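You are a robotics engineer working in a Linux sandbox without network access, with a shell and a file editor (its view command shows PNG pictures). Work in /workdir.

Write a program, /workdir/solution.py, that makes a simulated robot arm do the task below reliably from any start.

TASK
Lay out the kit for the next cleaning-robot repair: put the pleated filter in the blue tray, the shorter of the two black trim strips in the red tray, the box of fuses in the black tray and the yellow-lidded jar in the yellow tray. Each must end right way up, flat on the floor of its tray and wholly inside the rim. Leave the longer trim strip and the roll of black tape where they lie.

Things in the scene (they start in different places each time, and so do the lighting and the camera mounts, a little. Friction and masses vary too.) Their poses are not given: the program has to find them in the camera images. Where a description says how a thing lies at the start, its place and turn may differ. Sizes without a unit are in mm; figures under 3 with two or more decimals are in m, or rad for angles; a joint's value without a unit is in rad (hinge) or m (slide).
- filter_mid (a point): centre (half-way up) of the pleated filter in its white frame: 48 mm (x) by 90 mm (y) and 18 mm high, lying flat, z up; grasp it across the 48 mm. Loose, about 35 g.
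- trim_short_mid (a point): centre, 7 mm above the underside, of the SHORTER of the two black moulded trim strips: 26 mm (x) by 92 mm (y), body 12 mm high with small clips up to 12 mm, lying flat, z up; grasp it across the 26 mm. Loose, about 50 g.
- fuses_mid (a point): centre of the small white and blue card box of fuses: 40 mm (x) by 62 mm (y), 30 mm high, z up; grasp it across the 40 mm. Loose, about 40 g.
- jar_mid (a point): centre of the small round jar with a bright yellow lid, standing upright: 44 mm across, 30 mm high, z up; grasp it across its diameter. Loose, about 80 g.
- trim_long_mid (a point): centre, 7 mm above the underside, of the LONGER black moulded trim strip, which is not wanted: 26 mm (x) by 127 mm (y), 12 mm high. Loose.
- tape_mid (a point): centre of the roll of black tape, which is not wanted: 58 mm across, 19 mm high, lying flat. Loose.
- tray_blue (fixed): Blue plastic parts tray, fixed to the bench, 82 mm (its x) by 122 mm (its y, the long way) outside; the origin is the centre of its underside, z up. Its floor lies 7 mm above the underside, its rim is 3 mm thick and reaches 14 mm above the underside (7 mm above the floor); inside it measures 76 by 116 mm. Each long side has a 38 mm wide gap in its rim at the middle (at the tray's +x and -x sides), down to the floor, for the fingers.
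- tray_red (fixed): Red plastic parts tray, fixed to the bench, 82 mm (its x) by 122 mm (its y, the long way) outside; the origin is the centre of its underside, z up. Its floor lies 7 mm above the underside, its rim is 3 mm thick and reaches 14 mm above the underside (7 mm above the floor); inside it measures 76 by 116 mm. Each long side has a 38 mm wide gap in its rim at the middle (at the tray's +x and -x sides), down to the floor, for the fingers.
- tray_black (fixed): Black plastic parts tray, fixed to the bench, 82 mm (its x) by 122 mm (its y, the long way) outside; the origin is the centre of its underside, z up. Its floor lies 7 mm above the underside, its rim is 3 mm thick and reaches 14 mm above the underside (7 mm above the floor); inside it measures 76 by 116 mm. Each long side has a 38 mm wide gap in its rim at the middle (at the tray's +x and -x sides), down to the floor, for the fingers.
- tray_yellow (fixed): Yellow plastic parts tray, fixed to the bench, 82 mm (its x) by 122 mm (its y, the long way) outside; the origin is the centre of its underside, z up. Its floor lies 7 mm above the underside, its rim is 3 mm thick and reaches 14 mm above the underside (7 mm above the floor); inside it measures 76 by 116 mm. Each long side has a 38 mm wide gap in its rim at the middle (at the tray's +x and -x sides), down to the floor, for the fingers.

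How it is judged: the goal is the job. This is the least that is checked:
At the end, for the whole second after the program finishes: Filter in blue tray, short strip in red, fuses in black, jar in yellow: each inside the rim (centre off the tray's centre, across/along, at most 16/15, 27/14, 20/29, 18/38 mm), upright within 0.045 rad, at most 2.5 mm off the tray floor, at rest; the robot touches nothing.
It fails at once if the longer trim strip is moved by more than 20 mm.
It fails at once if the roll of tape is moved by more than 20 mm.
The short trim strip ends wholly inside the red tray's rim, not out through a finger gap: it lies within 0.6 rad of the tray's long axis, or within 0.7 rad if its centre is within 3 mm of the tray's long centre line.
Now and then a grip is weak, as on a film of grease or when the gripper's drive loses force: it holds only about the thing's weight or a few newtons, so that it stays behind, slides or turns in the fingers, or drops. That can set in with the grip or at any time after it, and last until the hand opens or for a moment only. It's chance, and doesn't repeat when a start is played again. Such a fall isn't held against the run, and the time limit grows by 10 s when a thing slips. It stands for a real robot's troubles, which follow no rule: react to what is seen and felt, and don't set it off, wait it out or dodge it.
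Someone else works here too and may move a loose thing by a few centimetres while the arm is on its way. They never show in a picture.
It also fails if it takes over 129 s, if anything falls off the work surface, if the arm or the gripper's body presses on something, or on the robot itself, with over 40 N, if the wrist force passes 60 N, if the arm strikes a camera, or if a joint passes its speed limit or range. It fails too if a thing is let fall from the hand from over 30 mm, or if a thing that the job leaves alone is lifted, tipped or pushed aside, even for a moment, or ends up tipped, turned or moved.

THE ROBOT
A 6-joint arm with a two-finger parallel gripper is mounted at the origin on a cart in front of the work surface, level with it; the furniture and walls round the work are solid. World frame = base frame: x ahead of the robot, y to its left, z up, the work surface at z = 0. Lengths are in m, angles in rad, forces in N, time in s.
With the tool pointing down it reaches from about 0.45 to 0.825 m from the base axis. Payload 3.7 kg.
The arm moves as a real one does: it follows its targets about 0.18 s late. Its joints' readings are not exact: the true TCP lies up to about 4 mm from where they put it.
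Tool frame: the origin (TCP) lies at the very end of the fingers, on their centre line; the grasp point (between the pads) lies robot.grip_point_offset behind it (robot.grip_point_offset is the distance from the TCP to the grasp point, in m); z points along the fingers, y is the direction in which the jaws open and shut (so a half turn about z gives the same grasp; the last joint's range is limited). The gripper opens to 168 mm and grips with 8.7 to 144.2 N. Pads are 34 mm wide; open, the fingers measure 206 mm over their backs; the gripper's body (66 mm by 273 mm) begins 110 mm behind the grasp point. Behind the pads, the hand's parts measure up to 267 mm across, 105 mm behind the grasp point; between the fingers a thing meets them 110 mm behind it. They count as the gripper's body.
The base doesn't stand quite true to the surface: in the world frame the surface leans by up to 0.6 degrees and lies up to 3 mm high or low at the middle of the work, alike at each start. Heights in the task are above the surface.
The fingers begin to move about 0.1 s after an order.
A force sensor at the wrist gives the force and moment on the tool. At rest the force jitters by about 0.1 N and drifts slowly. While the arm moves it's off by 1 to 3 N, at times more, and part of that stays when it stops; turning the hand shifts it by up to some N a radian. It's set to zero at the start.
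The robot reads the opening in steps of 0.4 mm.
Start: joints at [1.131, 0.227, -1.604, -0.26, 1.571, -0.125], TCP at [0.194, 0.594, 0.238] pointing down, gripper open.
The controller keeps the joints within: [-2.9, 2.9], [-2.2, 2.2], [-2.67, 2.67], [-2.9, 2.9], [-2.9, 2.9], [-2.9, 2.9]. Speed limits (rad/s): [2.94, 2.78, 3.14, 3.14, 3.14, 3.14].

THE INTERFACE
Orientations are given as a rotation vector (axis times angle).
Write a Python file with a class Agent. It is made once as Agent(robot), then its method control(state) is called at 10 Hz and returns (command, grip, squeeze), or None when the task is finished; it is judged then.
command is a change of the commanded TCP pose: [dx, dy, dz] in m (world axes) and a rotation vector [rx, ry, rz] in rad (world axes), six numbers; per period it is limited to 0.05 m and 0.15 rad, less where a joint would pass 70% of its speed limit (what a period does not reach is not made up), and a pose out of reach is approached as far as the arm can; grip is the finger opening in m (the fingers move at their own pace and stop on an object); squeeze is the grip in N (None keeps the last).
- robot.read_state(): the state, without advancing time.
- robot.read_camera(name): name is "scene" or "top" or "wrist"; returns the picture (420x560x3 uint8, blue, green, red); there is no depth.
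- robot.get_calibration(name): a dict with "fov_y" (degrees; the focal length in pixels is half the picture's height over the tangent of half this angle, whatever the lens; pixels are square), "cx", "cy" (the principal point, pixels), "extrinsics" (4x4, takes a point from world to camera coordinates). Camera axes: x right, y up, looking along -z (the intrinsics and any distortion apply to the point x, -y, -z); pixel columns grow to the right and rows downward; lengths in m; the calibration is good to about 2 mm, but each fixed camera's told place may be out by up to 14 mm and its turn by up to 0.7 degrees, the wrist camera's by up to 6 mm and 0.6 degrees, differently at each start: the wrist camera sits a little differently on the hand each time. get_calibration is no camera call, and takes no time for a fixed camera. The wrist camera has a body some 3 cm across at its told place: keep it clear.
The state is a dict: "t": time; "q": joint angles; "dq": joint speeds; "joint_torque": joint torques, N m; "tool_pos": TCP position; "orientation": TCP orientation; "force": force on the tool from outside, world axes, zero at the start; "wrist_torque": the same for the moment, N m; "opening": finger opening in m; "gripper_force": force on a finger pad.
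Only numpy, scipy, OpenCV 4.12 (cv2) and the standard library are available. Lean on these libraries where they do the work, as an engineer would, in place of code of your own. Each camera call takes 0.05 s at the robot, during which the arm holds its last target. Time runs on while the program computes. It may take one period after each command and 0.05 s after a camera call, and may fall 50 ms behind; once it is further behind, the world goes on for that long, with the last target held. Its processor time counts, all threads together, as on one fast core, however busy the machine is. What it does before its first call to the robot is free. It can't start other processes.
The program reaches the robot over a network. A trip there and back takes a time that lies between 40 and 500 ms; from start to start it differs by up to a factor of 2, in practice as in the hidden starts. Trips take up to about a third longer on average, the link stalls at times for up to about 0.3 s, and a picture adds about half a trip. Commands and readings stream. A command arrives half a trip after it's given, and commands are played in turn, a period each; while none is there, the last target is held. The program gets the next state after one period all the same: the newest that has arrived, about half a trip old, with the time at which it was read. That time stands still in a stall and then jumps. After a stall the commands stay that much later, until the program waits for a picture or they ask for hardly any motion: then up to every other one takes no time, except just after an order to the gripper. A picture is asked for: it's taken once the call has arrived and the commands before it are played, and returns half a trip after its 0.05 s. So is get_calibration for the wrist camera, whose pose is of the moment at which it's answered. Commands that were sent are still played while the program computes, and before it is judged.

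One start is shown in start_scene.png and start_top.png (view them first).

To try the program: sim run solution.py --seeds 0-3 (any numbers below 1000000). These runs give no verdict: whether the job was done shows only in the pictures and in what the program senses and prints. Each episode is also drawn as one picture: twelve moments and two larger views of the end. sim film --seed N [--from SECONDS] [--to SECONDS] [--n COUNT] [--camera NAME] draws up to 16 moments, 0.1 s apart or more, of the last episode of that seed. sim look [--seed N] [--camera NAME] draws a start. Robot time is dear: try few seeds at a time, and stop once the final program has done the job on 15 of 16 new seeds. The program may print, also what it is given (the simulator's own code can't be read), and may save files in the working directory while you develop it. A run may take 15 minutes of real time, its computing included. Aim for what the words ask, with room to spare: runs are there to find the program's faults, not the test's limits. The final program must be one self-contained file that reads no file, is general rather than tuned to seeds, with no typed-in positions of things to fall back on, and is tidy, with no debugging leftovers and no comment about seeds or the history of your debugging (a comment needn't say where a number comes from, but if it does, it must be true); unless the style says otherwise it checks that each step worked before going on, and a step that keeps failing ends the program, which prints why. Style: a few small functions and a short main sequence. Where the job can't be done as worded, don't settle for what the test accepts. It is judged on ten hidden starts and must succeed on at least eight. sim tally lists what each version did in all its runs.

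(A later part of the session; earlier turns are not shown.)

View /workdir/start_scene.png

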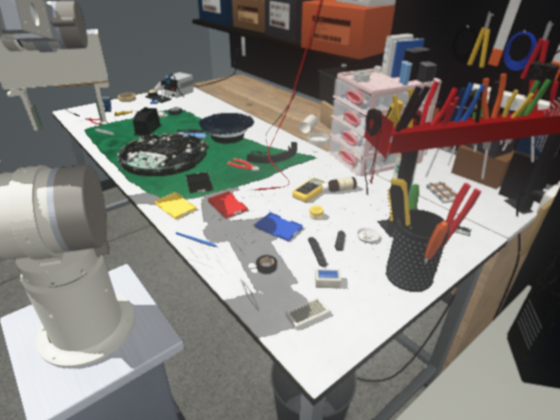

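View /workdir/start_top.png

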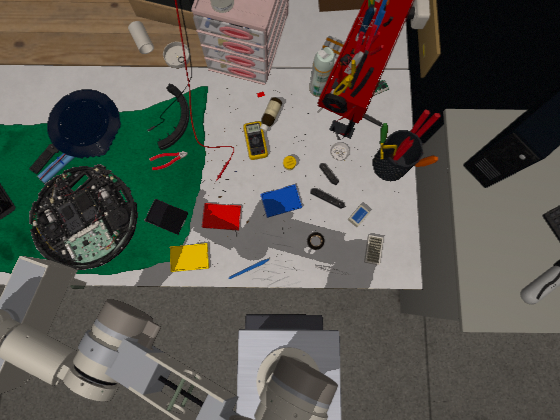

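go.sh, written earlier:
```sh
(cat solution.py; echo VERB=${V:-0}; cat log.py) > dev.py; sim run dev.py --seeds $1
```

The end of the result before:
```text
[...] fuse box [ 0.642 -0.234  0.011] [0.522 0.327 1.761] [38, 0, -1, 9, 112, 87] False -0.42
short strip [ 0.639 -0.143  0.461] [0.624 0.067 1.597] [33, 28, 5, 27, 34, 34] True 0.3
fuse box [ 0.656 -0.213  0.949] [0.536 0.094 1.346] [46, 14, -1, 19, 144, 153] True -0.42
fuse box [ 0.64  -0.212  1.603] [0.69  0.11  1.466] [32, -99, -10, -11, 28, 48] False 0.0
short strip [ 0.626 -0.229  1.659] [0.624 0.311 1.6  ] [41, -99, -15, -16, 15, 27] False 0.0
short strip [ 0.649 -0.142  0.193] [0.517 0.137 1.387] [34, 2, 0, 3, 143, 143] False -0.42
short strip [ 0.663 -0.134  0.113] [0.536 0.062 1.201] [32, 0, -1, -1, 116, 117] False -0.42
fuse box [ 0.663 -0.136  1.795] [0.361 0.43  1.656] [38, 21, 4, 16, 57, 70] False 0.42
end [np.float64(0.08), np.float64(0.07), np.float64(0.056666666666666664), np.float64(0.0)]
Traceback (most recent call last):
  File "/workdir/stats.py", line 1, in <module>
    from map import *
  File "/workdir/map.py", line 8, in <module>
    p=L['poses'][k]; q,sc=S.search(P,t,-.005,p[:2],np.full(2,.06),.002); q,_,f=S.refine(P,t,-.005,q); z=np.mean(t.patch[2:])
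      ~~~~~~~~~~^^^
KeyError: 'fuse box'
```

```bash
cd /workdir; for s in 104 3 16; do sh go.sh $s; done
```

```text
seed 104: ran (85.02 s, 4.39 s of it while the program computed)
  peaks (forces smoothed over 0.04 s; joint_speed as a share of its limit): {'wrist_N': 4.49, 'joint_speed': 0.45}
  printed:
    id 51845
    15.2 fit [ 1.5  4.6  0.1 -5.5  2.4  0.1 -0.  -0.   0. ] tip 0.23 [1, 2, 2, 2, 3, 1, 2, 2, 3, 2]
    23.2 grip short strip [0.     0.     0.     0.0045 0.0213] [ 0.4753 -0.0257  0.0002  1.7038  0.    ]
    31.3 OK short strip [-2.5  5.1] -0.01
    38.2 grip filter [ 1.5708  0.     -0.3     0.007   0.0898] [ 0.5841 -0.2432  0.0078 -0.5174 -0.3   ]
    46.0 OK filter [ 0.6 -1. ] -0.00
    53.6 grip fuse box [0.    0.    0.    0.012 0.04 ] [ 0.4033 -0.363   0.0076  1.0175  0.    ]
    62.2 OK fuse box [1.4 0.9] 0.00
    68.9 grip jar [0.     0.     0.     0.014  0.0434] [ 0.4531 -0.1421  0.0096  0.7124  0.    ]
    75.5 OK jar [-0.2  1. ] -0.99
    78.1 OK short strip [-2.2  5.3] -0.01
    81.0 OK filter [ 0.5 -0.8] 0.00
    83.2 OK fuse box [1.6 0.3] -0.00
    The kit is laid out.
    gap 20.9 28.6167
seed 104 drawn, picture: /workdir/pics/film_33_104.png
1 run
seed 3: ran (78.29 s, 3.92 s of it while the program computed)
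  peaks (forces smoothed over 0.04 s; joint_speed as a share of its limit): {'wrist_N': 6.92, 'joint_speed': 0.49}; upsets: ['filter was moved 25 mm at 4.3 s']
  printed:
    id 53512
    14.2 fit [-0.9  0.2 -1.7  3.6 -3.8 -1.8 -0.2 -0.   0. ] tip 0.16 [2, 2, 2, 1, 2, 2, 2, 2, 2, 1]
    22.6 grip short strip [1.5708 0.     0.     0.0045 0.0871] [ 0.5893 -0.1604  0.0001 -0.389   0.    ]
    29.1 OK short strip [1.2 1.8] 0.05
    35.1 grip filter [0.     0.     0.     0.007  0.0479] [0.421  0.0661 0.0022 0.0222 0.    ]
    42.1 OK filter [0.3 0.9] 0.00
    49.4 grip fuse box [0.    0.    0.    0.012 0.04 ] [ 0.4064 -0.3045  0.0075 -0.9443  0.    ]
    57.0 OK fuse box [ 0.2 -0.9] 0.01
    63.3 grip jar [0.     0.     0.     0.014  0.0434] [ 0.5562 -0.0785  0.0097 -1.9056  0.    ]
    70.3 OK jar [2.2 0.5] -0.97
    72.1 OK short strip [0.3 1.1] 0.05
    74.5 OK filter [0.7 0.7] 0.01
    76.6 OK fuse box [ 0.6 -0.3] 0.01
    The kit is laid out.
    gap 29.5 21.375
seed 3 drawn, picture: /workdir/pics/film_34_3.png
1 run
seed 16: ran (74.66 s, 3.96 s of it while the program computed)
  peaks (forces smoothed over 0.04 s; joint_speed as a share of its limit): {'wrist_N': 4.88, 'joint_speed': 0.51}; upsets: ['filter was moved 20 mm at 7.1 s']
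  printed:
    id 52518
    13.6 fit [ 0.7  4.4 -1.2  0.7  1.1  1.9 -0.1 -0.   0.1] tip 0.16 [2, 2, 2, 1, 2, 2, 2, 3, 1, 2]
    20.3 grip short strip [0.     0.     0.     0.0045 0.0217] [ 0.5036 -0.1243  0.0001  1.554   0.    ]
    27.0 OK short strip [-3.1  0.2] 0.01
    34.1 grip filter [ 1.5708  0.     -0.15    0.007   0.0898] [ 0.6353 -0.0883  0.0045 -0.539  -0.15  ]
    40.3 OK filter [ 1.5 -2.7] 0.00
    46.8 grip fuse box [ 0.     0.    -0.15   0.012  0.04 ] [ 0.5101 -0.2946  0.0095  0.5351 -0.15  ]
    54.8 OK fuse box [1.  0.8] 0.00
    60.6 grip jar [0.     0.     0.     0.014  0.0434] [0.5969 0.0387 0.0098 2.0214 0.    ]
    67.2 OK jar [0.2 1. ] -0.99
    69.1 OK short strip [-3.   0.4] 0.00
    71.0 OK filter [ 1.7 -1.6] -0.00
    73.0 OK fuse box [1.6 1. ] 0.01
    The kit is laid out.
    gap
seed 16 drawn, picture: /workdir/pics/film_35_16.png
1 run
```

```bash
cd /workdir; sim run solution.py --seeds 200-207 | grep -v "printed:"
```

```text
seed 200: ran (80.0 s, 3.71 s of it while the program computed)
  peaks (forces smoothed over 0.04 s; joint_speed as a share of its limit): {'wrist_N': 7.66, 'joint_speed': 0.61}
    The kit is laid out.
seed 201: ran (91.03 s, 3.98 s of it while the program computed)
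  peaks (forces smoothed over 0.04 s; joint_speed as a share of its limit): {'wrist_N': 12.76, 'joint_speed': 0.52}
    The short strip slipped out of the fingers.
    The short strip was not gripped firmly.
    The kit is laid out.
seed 202: ran (91.6 s, 3.93 s of it while the program computed)
  peaks (forces smoothed over 0.04 s; joint_speed as a share of its limit): {'wrist_N': 7.17, 'joint_speed': 0.54}
    The filter slipped out of the fingers.
    The kit is laid out.
seed 203: ran (87.63 s, 4.55 s of it while the program computed)
  peaks (forces smoothed over 0.04 s; joint_speed as a share of its limit): {'wrist_N': 4.5, 'joint_speed': 0.45}; upsets: ['filter was moved 23 mm at 7.3 s']
    The kit is laid out.
seed 204: ran (76.67 s, 4.33 s of it while the program computed)
  peaks (forces smoothed over 0.04 s; joint_speed as a share of its limit): {'wrist_N': 6.46, 'joint_speed': 0.56}
    The kit is laid out.
seed 205: ran (83.48 s, 4.67 s of it while the program computed)
  peaks (forces smoothed over 0.04 s; joint_speed as a share of its limit): {'wrist_N': 7.47, 'joint_speed': 0.57}; upsets: ['filter was moved 21 mm at 10.9 s']
    The kit is laid out.
seed 206: ran (77.42 s, 4.34 s of it while the program computed)
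  peaks (forces smoothed over 0.04 s; joint_speed as a share of its limit): {'wrist_N': 7.52, 'joint_speed': 0.58}; upsets: ['filter was moved 22 mm at 8.6 s']
    The kit is laid out.
seed 207: ran (84.68 s, 4.5 s of it while the program computed)
  peaks (forces smoothed over 0.04 s; joint_speed as a share of its limit): {'wrist_N': 6.32, 'joint_speed': 0.54}; upsets: ['filter was moved 16 mm at 9.1 s']
    The fuse box was not gripped firmly.
    The kit is laid out.
seed 200 drawn, picture: /workdir/pics/film_43_200.png
seed 201 drawn, picture: /workdir/pics/film_43_201.png
seed 202 drawn, picture: /workdir/pics/film_43_202.png
seed 203 drawn, picture: /workdir/pics/film_43_203.png
seed 204 drawn, picture: /workdir/pics/film_43_204.png
seed 205 drawn, picture: /workdir/pics/film_43_205.png
seed 206 drawn, picture: /workdir/pics/film_43_206.png
seed 207 drawn, picture: /workdir/pics/film_43_207.png
8 run
```

```bash
cd /workdir; sim run solution.py --seeds 208-215 | grep -v "printed:\|drawn"; python3 - <<'E'
import cv2,glob,numpy as np
for n,r in (('m.png',range(200,208)),('m2.png',range(208,216))):
    O=[]
    for s in r:
        im=cv2.imread(glob.glob(f'pics/film_*_{s}.png')[0]); o=np.hstack([cv2.resize(im[40:200,60:260],(450,360),interpolation=2),cv2.resize(im[490:650,960:1160],(450,360),interpolation=2),cv2.resize(im[800:1000,740:1060],(576,360),interpolation=2),cv2.resize(im[675:985,:600],(696,360))]); cv2.putText(o,str(s),(5,25),0,.8,(0,255,255),2);O.append(o)
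    cv2.imwrite(n,cv2.resize(np.vstack(O),None,fx=.75,fy=.75,interpolation=3))
E
```

View /workdir/m.png

View /workdir/m2.png

```text
seed 208: ran (67.49 s, 3.18 s of it while the program computed)
  peaks (forces smoothed over 0.04 s; joint_speed as a share of its limit): {'wrist_N': 4.05, 'joint_speed': 0.52}
    The filter was not gripped firmly.
    Stopped: the fixtures leave the hand no room where it has to go.
seed 209: ran (91.69 s, 4.67 s of it while the program computed)
  peaks (forces smoothed over 0.04 s; joint_speed as a share of its limit): {'wrist_N': 6.33, 'joint_speed': 0.56}
    The short strip was not gripped firmly.
    The short strip was not gripped firmly.
    The kit is laid out.
seed 210: ran (77.1 s, 4.27 s of it while the program computed)
  peaks (forces smoothed over 0.04 s; joint_speed as a share of its limit): {'wrist_N': 5.44, 'joint_speed': 0.49}; upsets: ['filter was moved 23 mm at 8.7 s']
    The kit is laid out.
seed 211: ran (86.11 s, 4.01 s of it while the program computed)
  peaks (forces smoothed over 0.04 s; joint_speed as a share of its limit): {'wrist_N': 5.87, 'joint_speed': 0.48}; upsets: ['filter was moved 22 mm at 9.6 s']
    The kit is laid out.
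seed 212: ran (77.22 s, 4.41 s of it while the program computed)
  peaks (forces smoothed over 0.04 s; joint_speed as a share of its limit): {'wrist_N': 4.7, 'joint_speed': 0.41}
    The kit is laid out.
seed 213: ran (74.98 s, 3.77 s of it while the program computed)
  peaks (forces smoothed over 0.04 s; joint_speed as a share of its limit): {'wrist_N': 5.68, 'joint_speed': 0.57}
    The kit is laid out.
seed 214: ran (77.89 s, 3.89 s of it while the program computed)
  peaks (forces smoothed over 0.04 s; joint_speed as a share of its limit): {'wrist_N': 8.15, 'joint_speed': 0.55}; upsets: ['filter was moved 24 mm at 7.2 s']
    The kit is laid out.
seed 215: ran (80.88 s, 4.48 s of it while the program computed)
  peaks (forces smoothed over 0.04 s; joint_speed as a share of its limit): {'wrist_N': 3.78, 'joint_speed': 0.44}; upsets: ['filter was moved 25 mm at 9.2 s']
    The kit is laid out.
8 run
```

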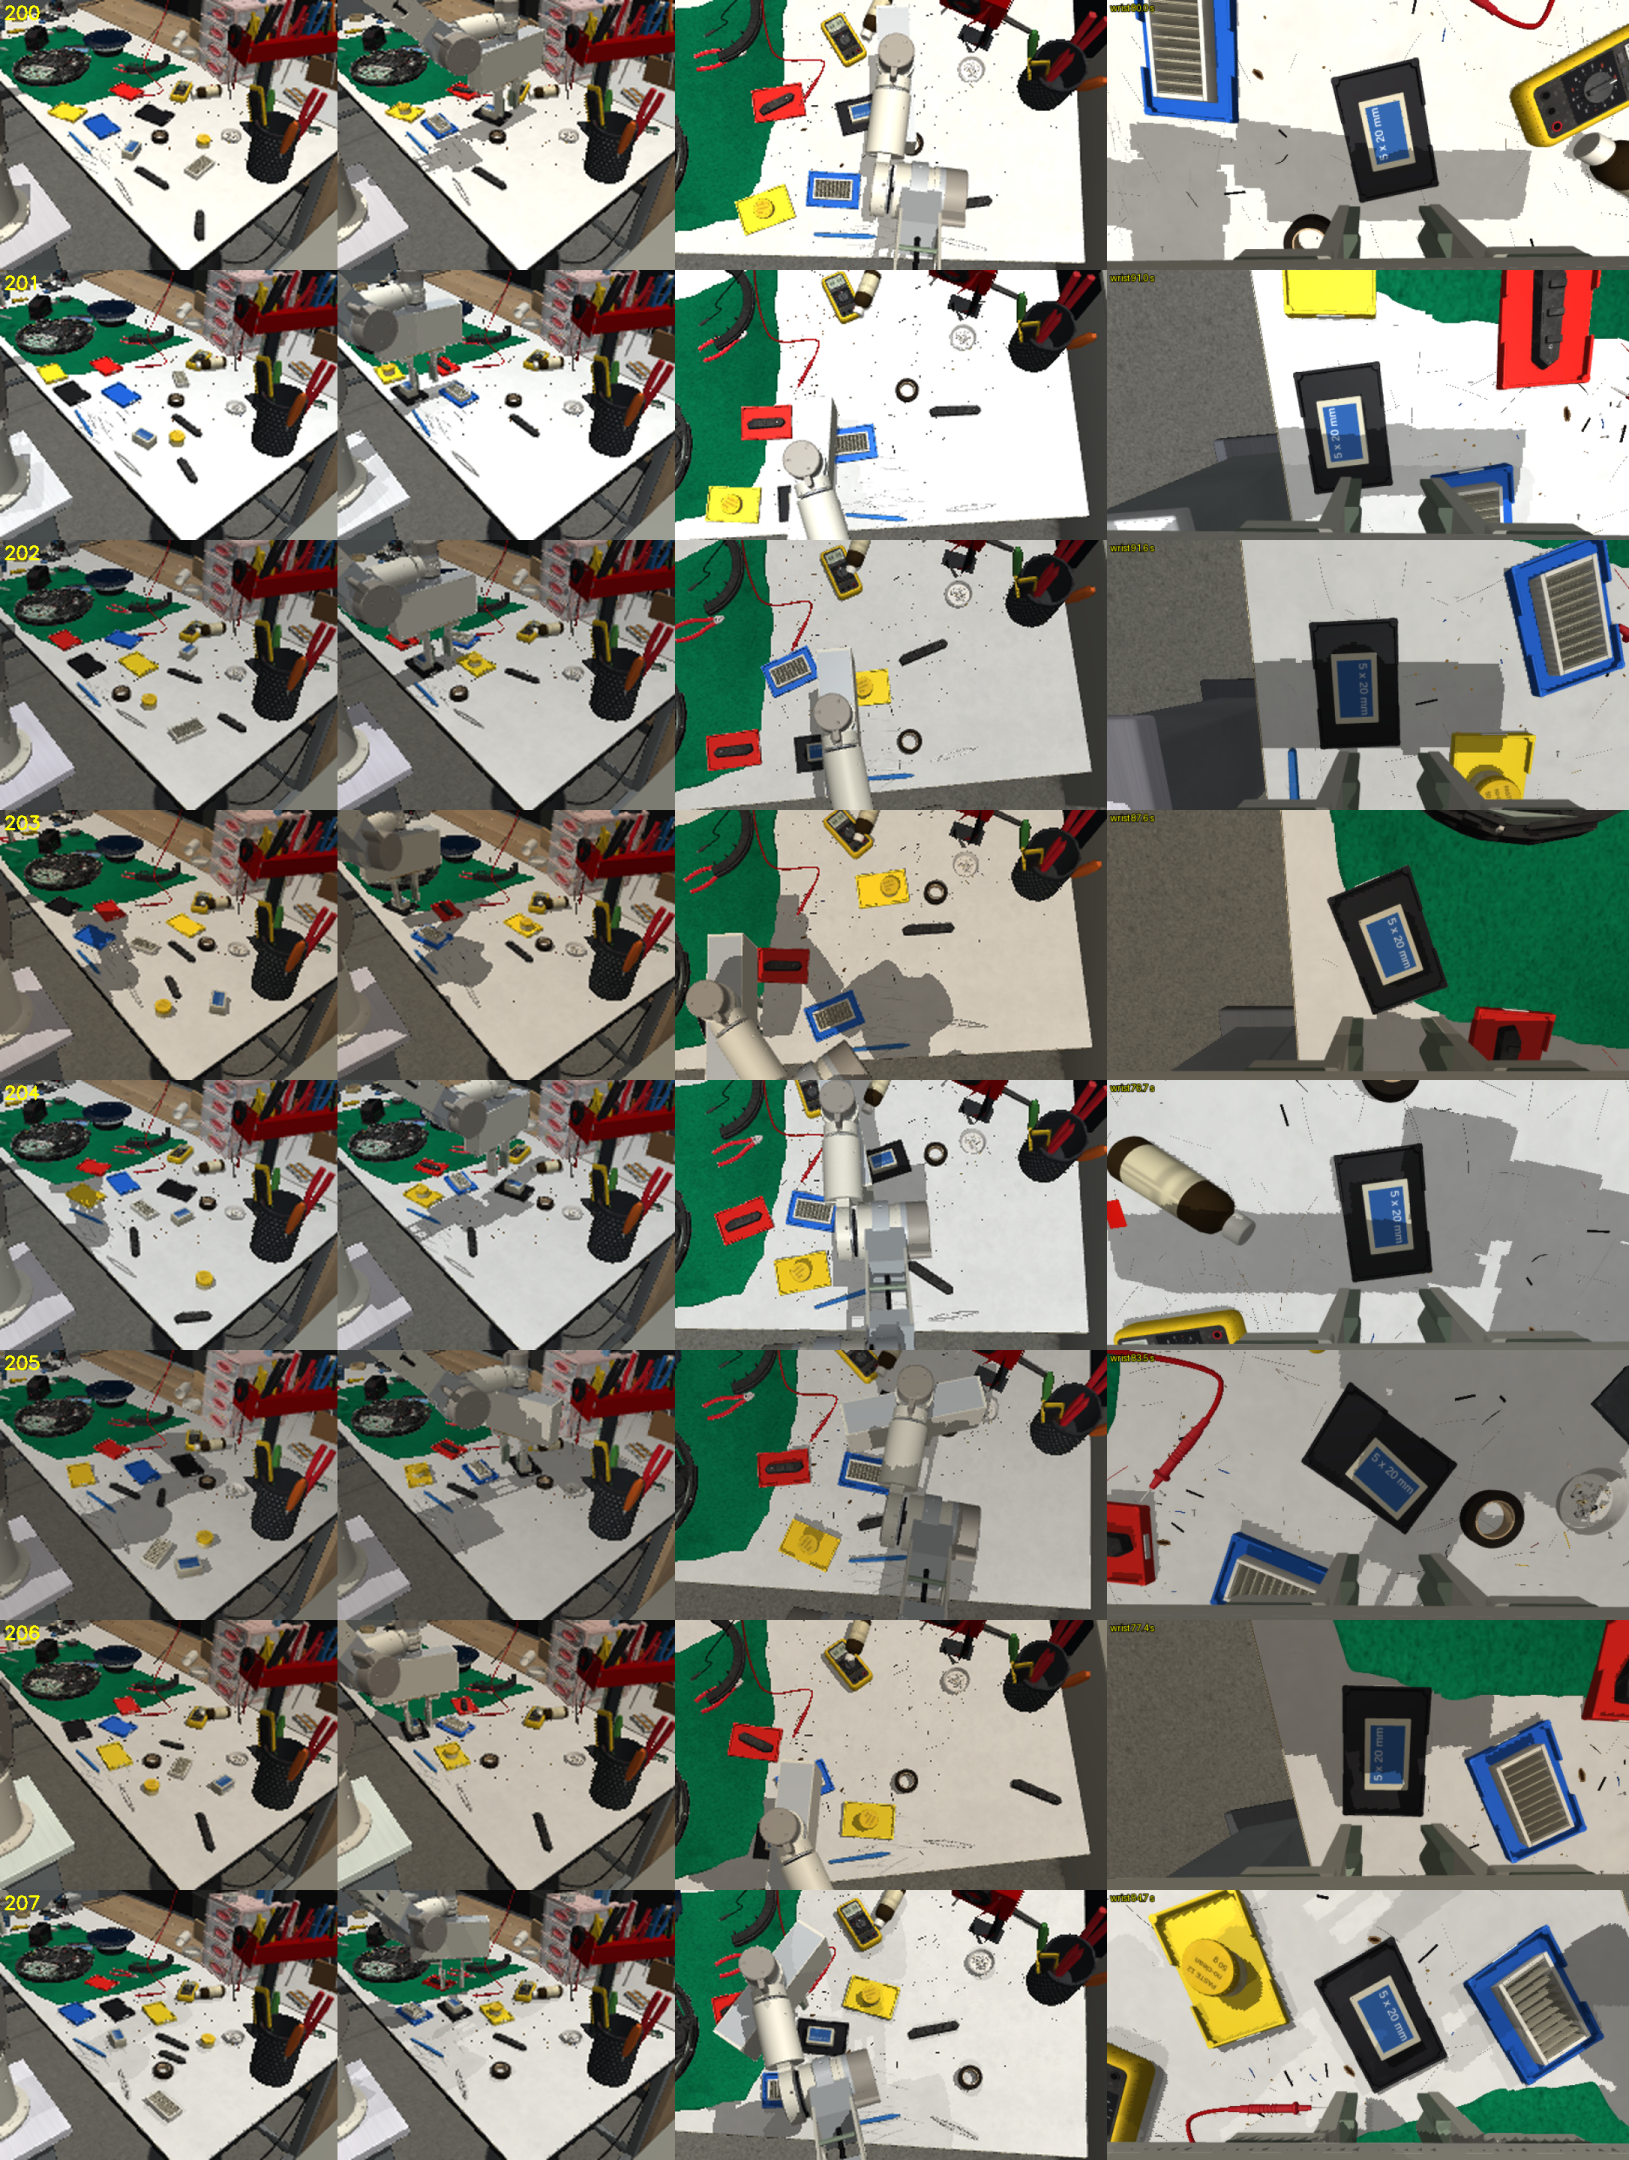

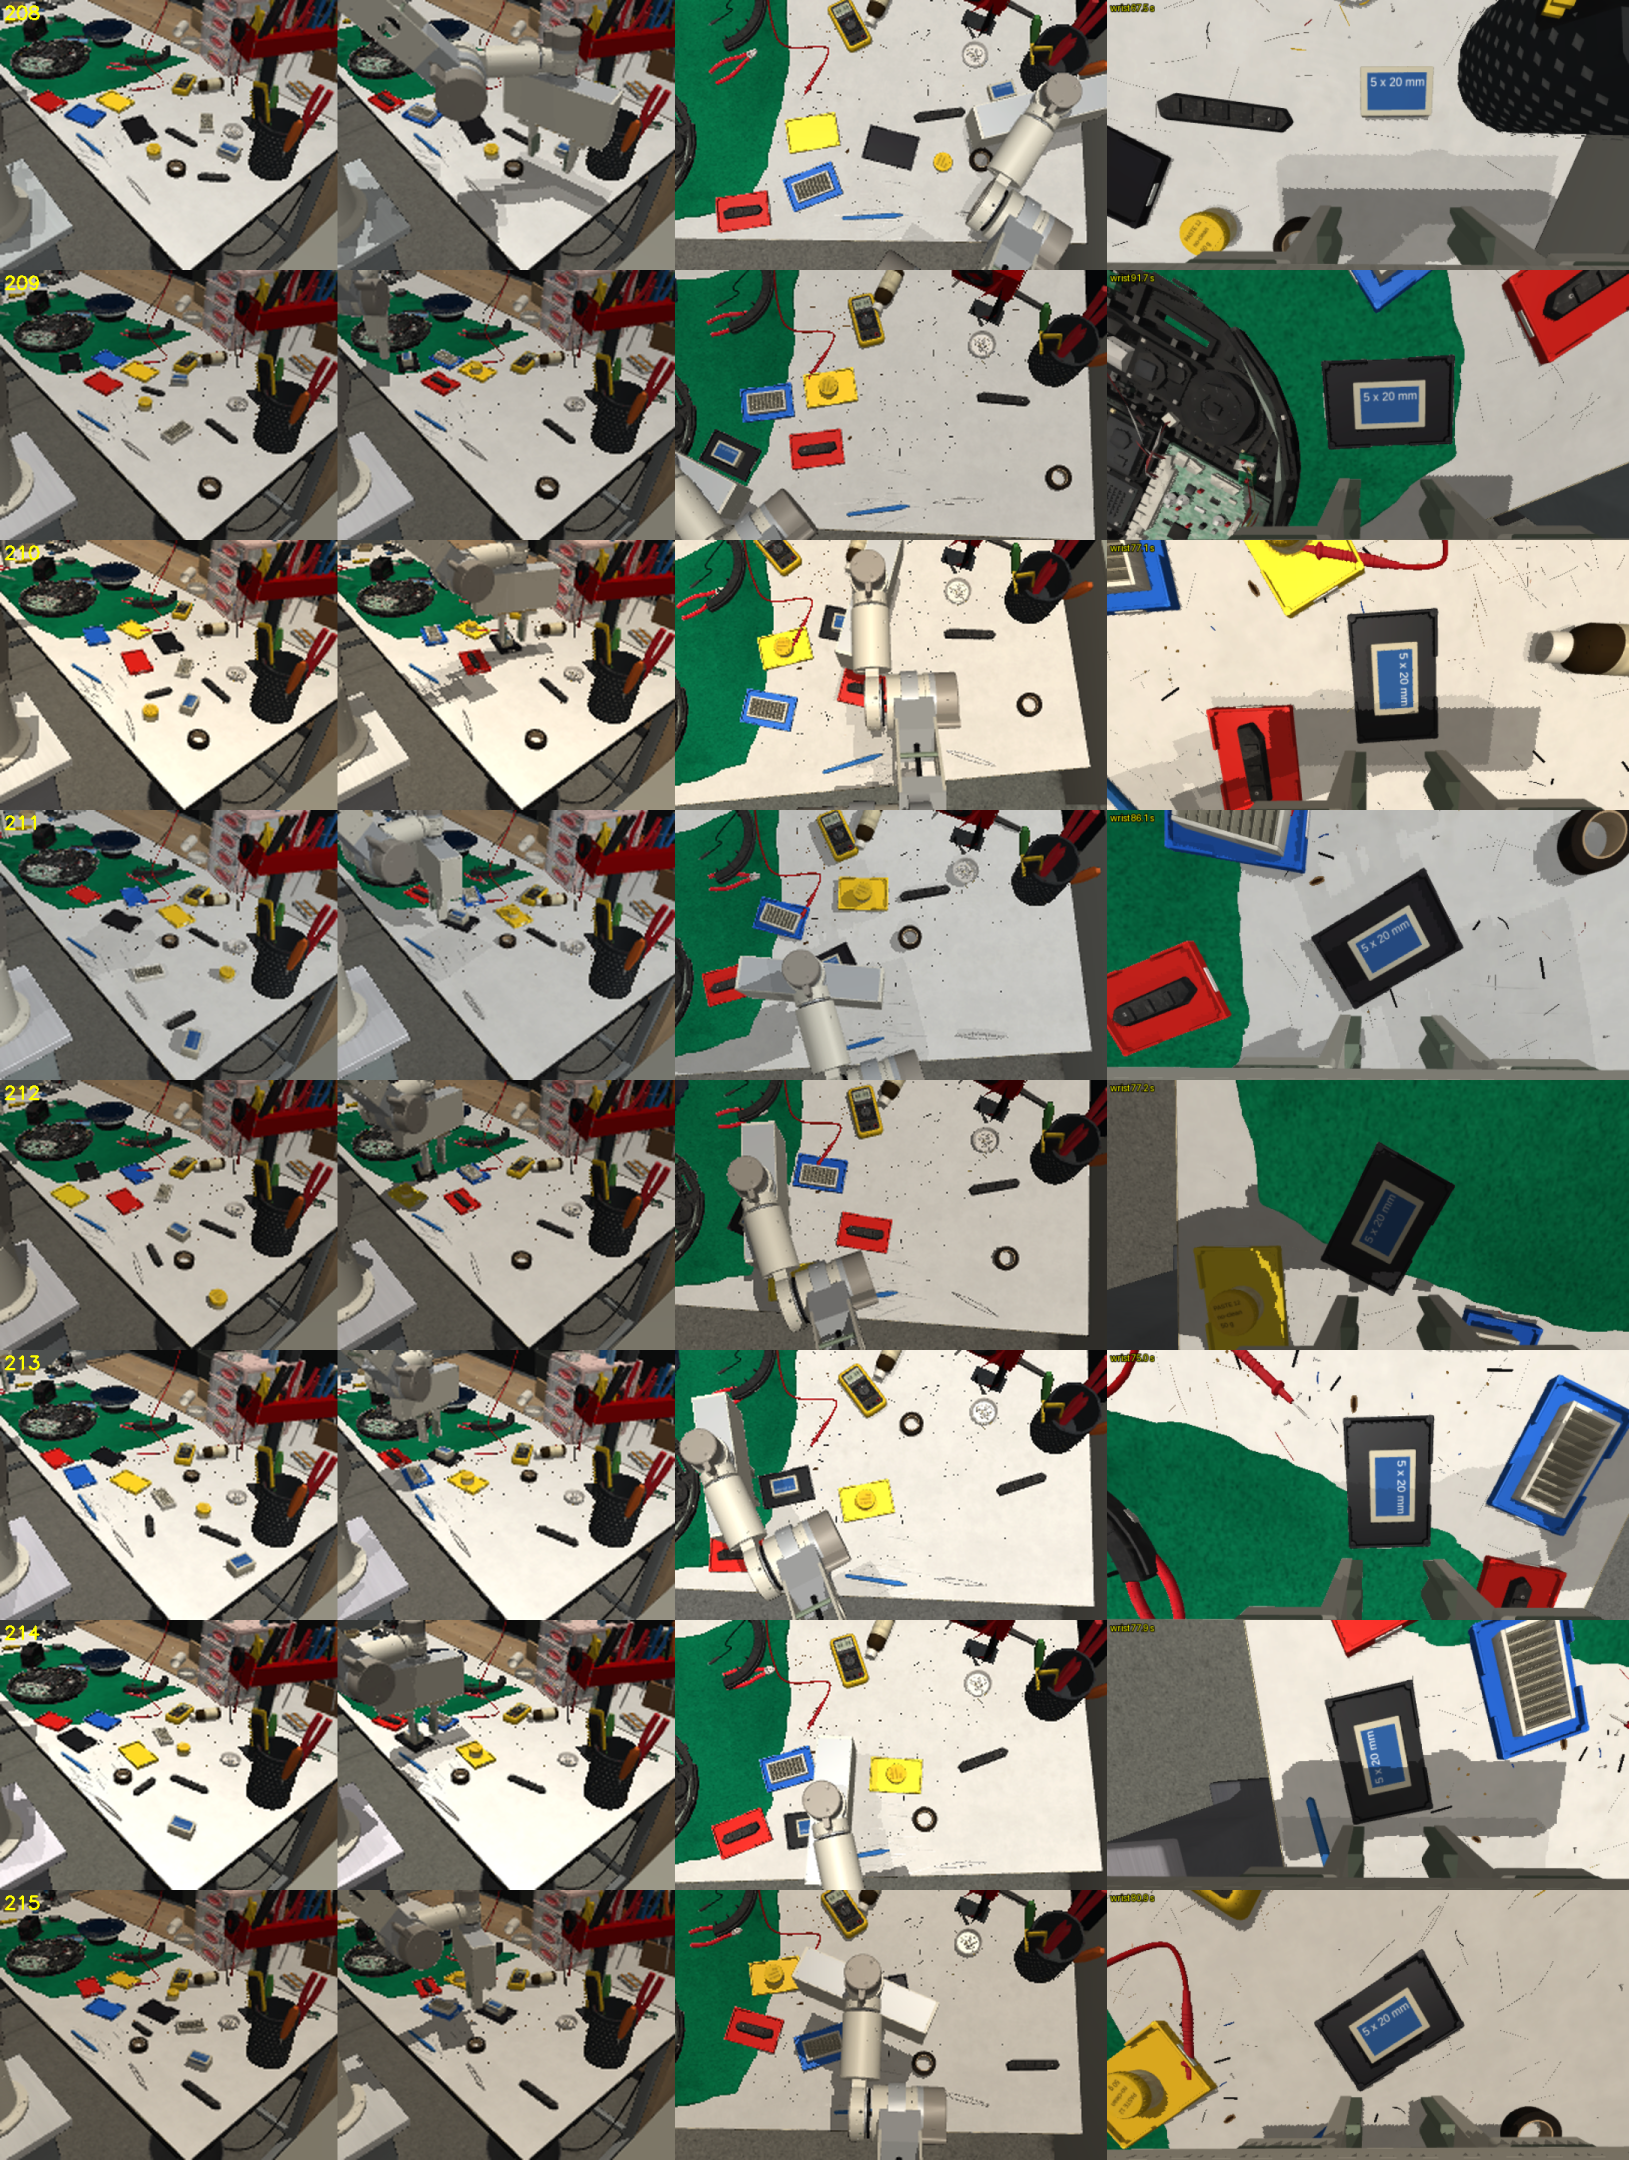

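```bash
cd /workdir; sim tally; wc -l solution.py; grep -n -i "seed\|pickle\|debug\|imwrite\|imread" solution.py; sha256sum solution.py
```

```text
versions 1-2: 2 runs
version 3, dev.py: 1 runs, on seeds 1; peak wrist force 51 N, highest fall 0 mm, largest shift of a thing to be left alone 0 mm
version 4, dev.py: 1 runs, on seeds 1; peak wrist force 2 N, highest fall 0 mm, largest shift of a thing to be left alone 0 mm
version 5, dev.py: 1 runs, on seeds 1; peak wrist force 16 N, highest fall 1 mm, largest shift of a thing to be left alone 0 mm
version 6, dev.py: 4 runs, on seeds 2-5; peak wrist force 22 N, highest fall 2 mm, largest shift of a thing to be left alone 0 mm
version 7, dev.py: 1 runs, on seeds 5; peak wrist force 16 N, highest fall 0 mm, largest shift of a thing to be left alone 0 mm
version 8, dev.py: 3 runs, on seeds 16,27-28; peak wrist force 6 N, highest fall 1 mm, largest shift of a thing to be left alone 0 mm
version 9, dev.py: 6 runs, on seeds 6-11; peak wrist force 8 N, highest fall 1 mm, largest shift of a thing to be left alone 0 mm
version 10, devdrop.py: 4 runs, on seeds 17-20; peak wrist force 6 N, highest fall 9 mm, largest shift of a thing to be left alone 0 mm
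version 11, solution.py: 8 runs, on seeds 100-107; peak wrist force 96 N, highest fall 2 mm, largest shift of a thing to be left alone 0 mm
version 12, dev.py: 1 runs, on seeds 104; peak wrist force 103 N, highest fall 2 mm, largest shift of a thing to be left alone 0 mm
version 13, dev.py: 3 runs, on seeds 3,16,104; peak wrist force 7 N, highest fall 1 mm, largest shift of a thing to be left alone 0 mm
version 14, solution.py as it stands: 16 runs, on seeds 200-215; peak wrist force 13 N, highest fall 2 mm, largest shift of a thing to be left alone 0 mm
873 solution.py
19e169d21fc87be547b572bb4443302f8765a8476a0568af64ca0854ca4a8d2f  solution.py
```

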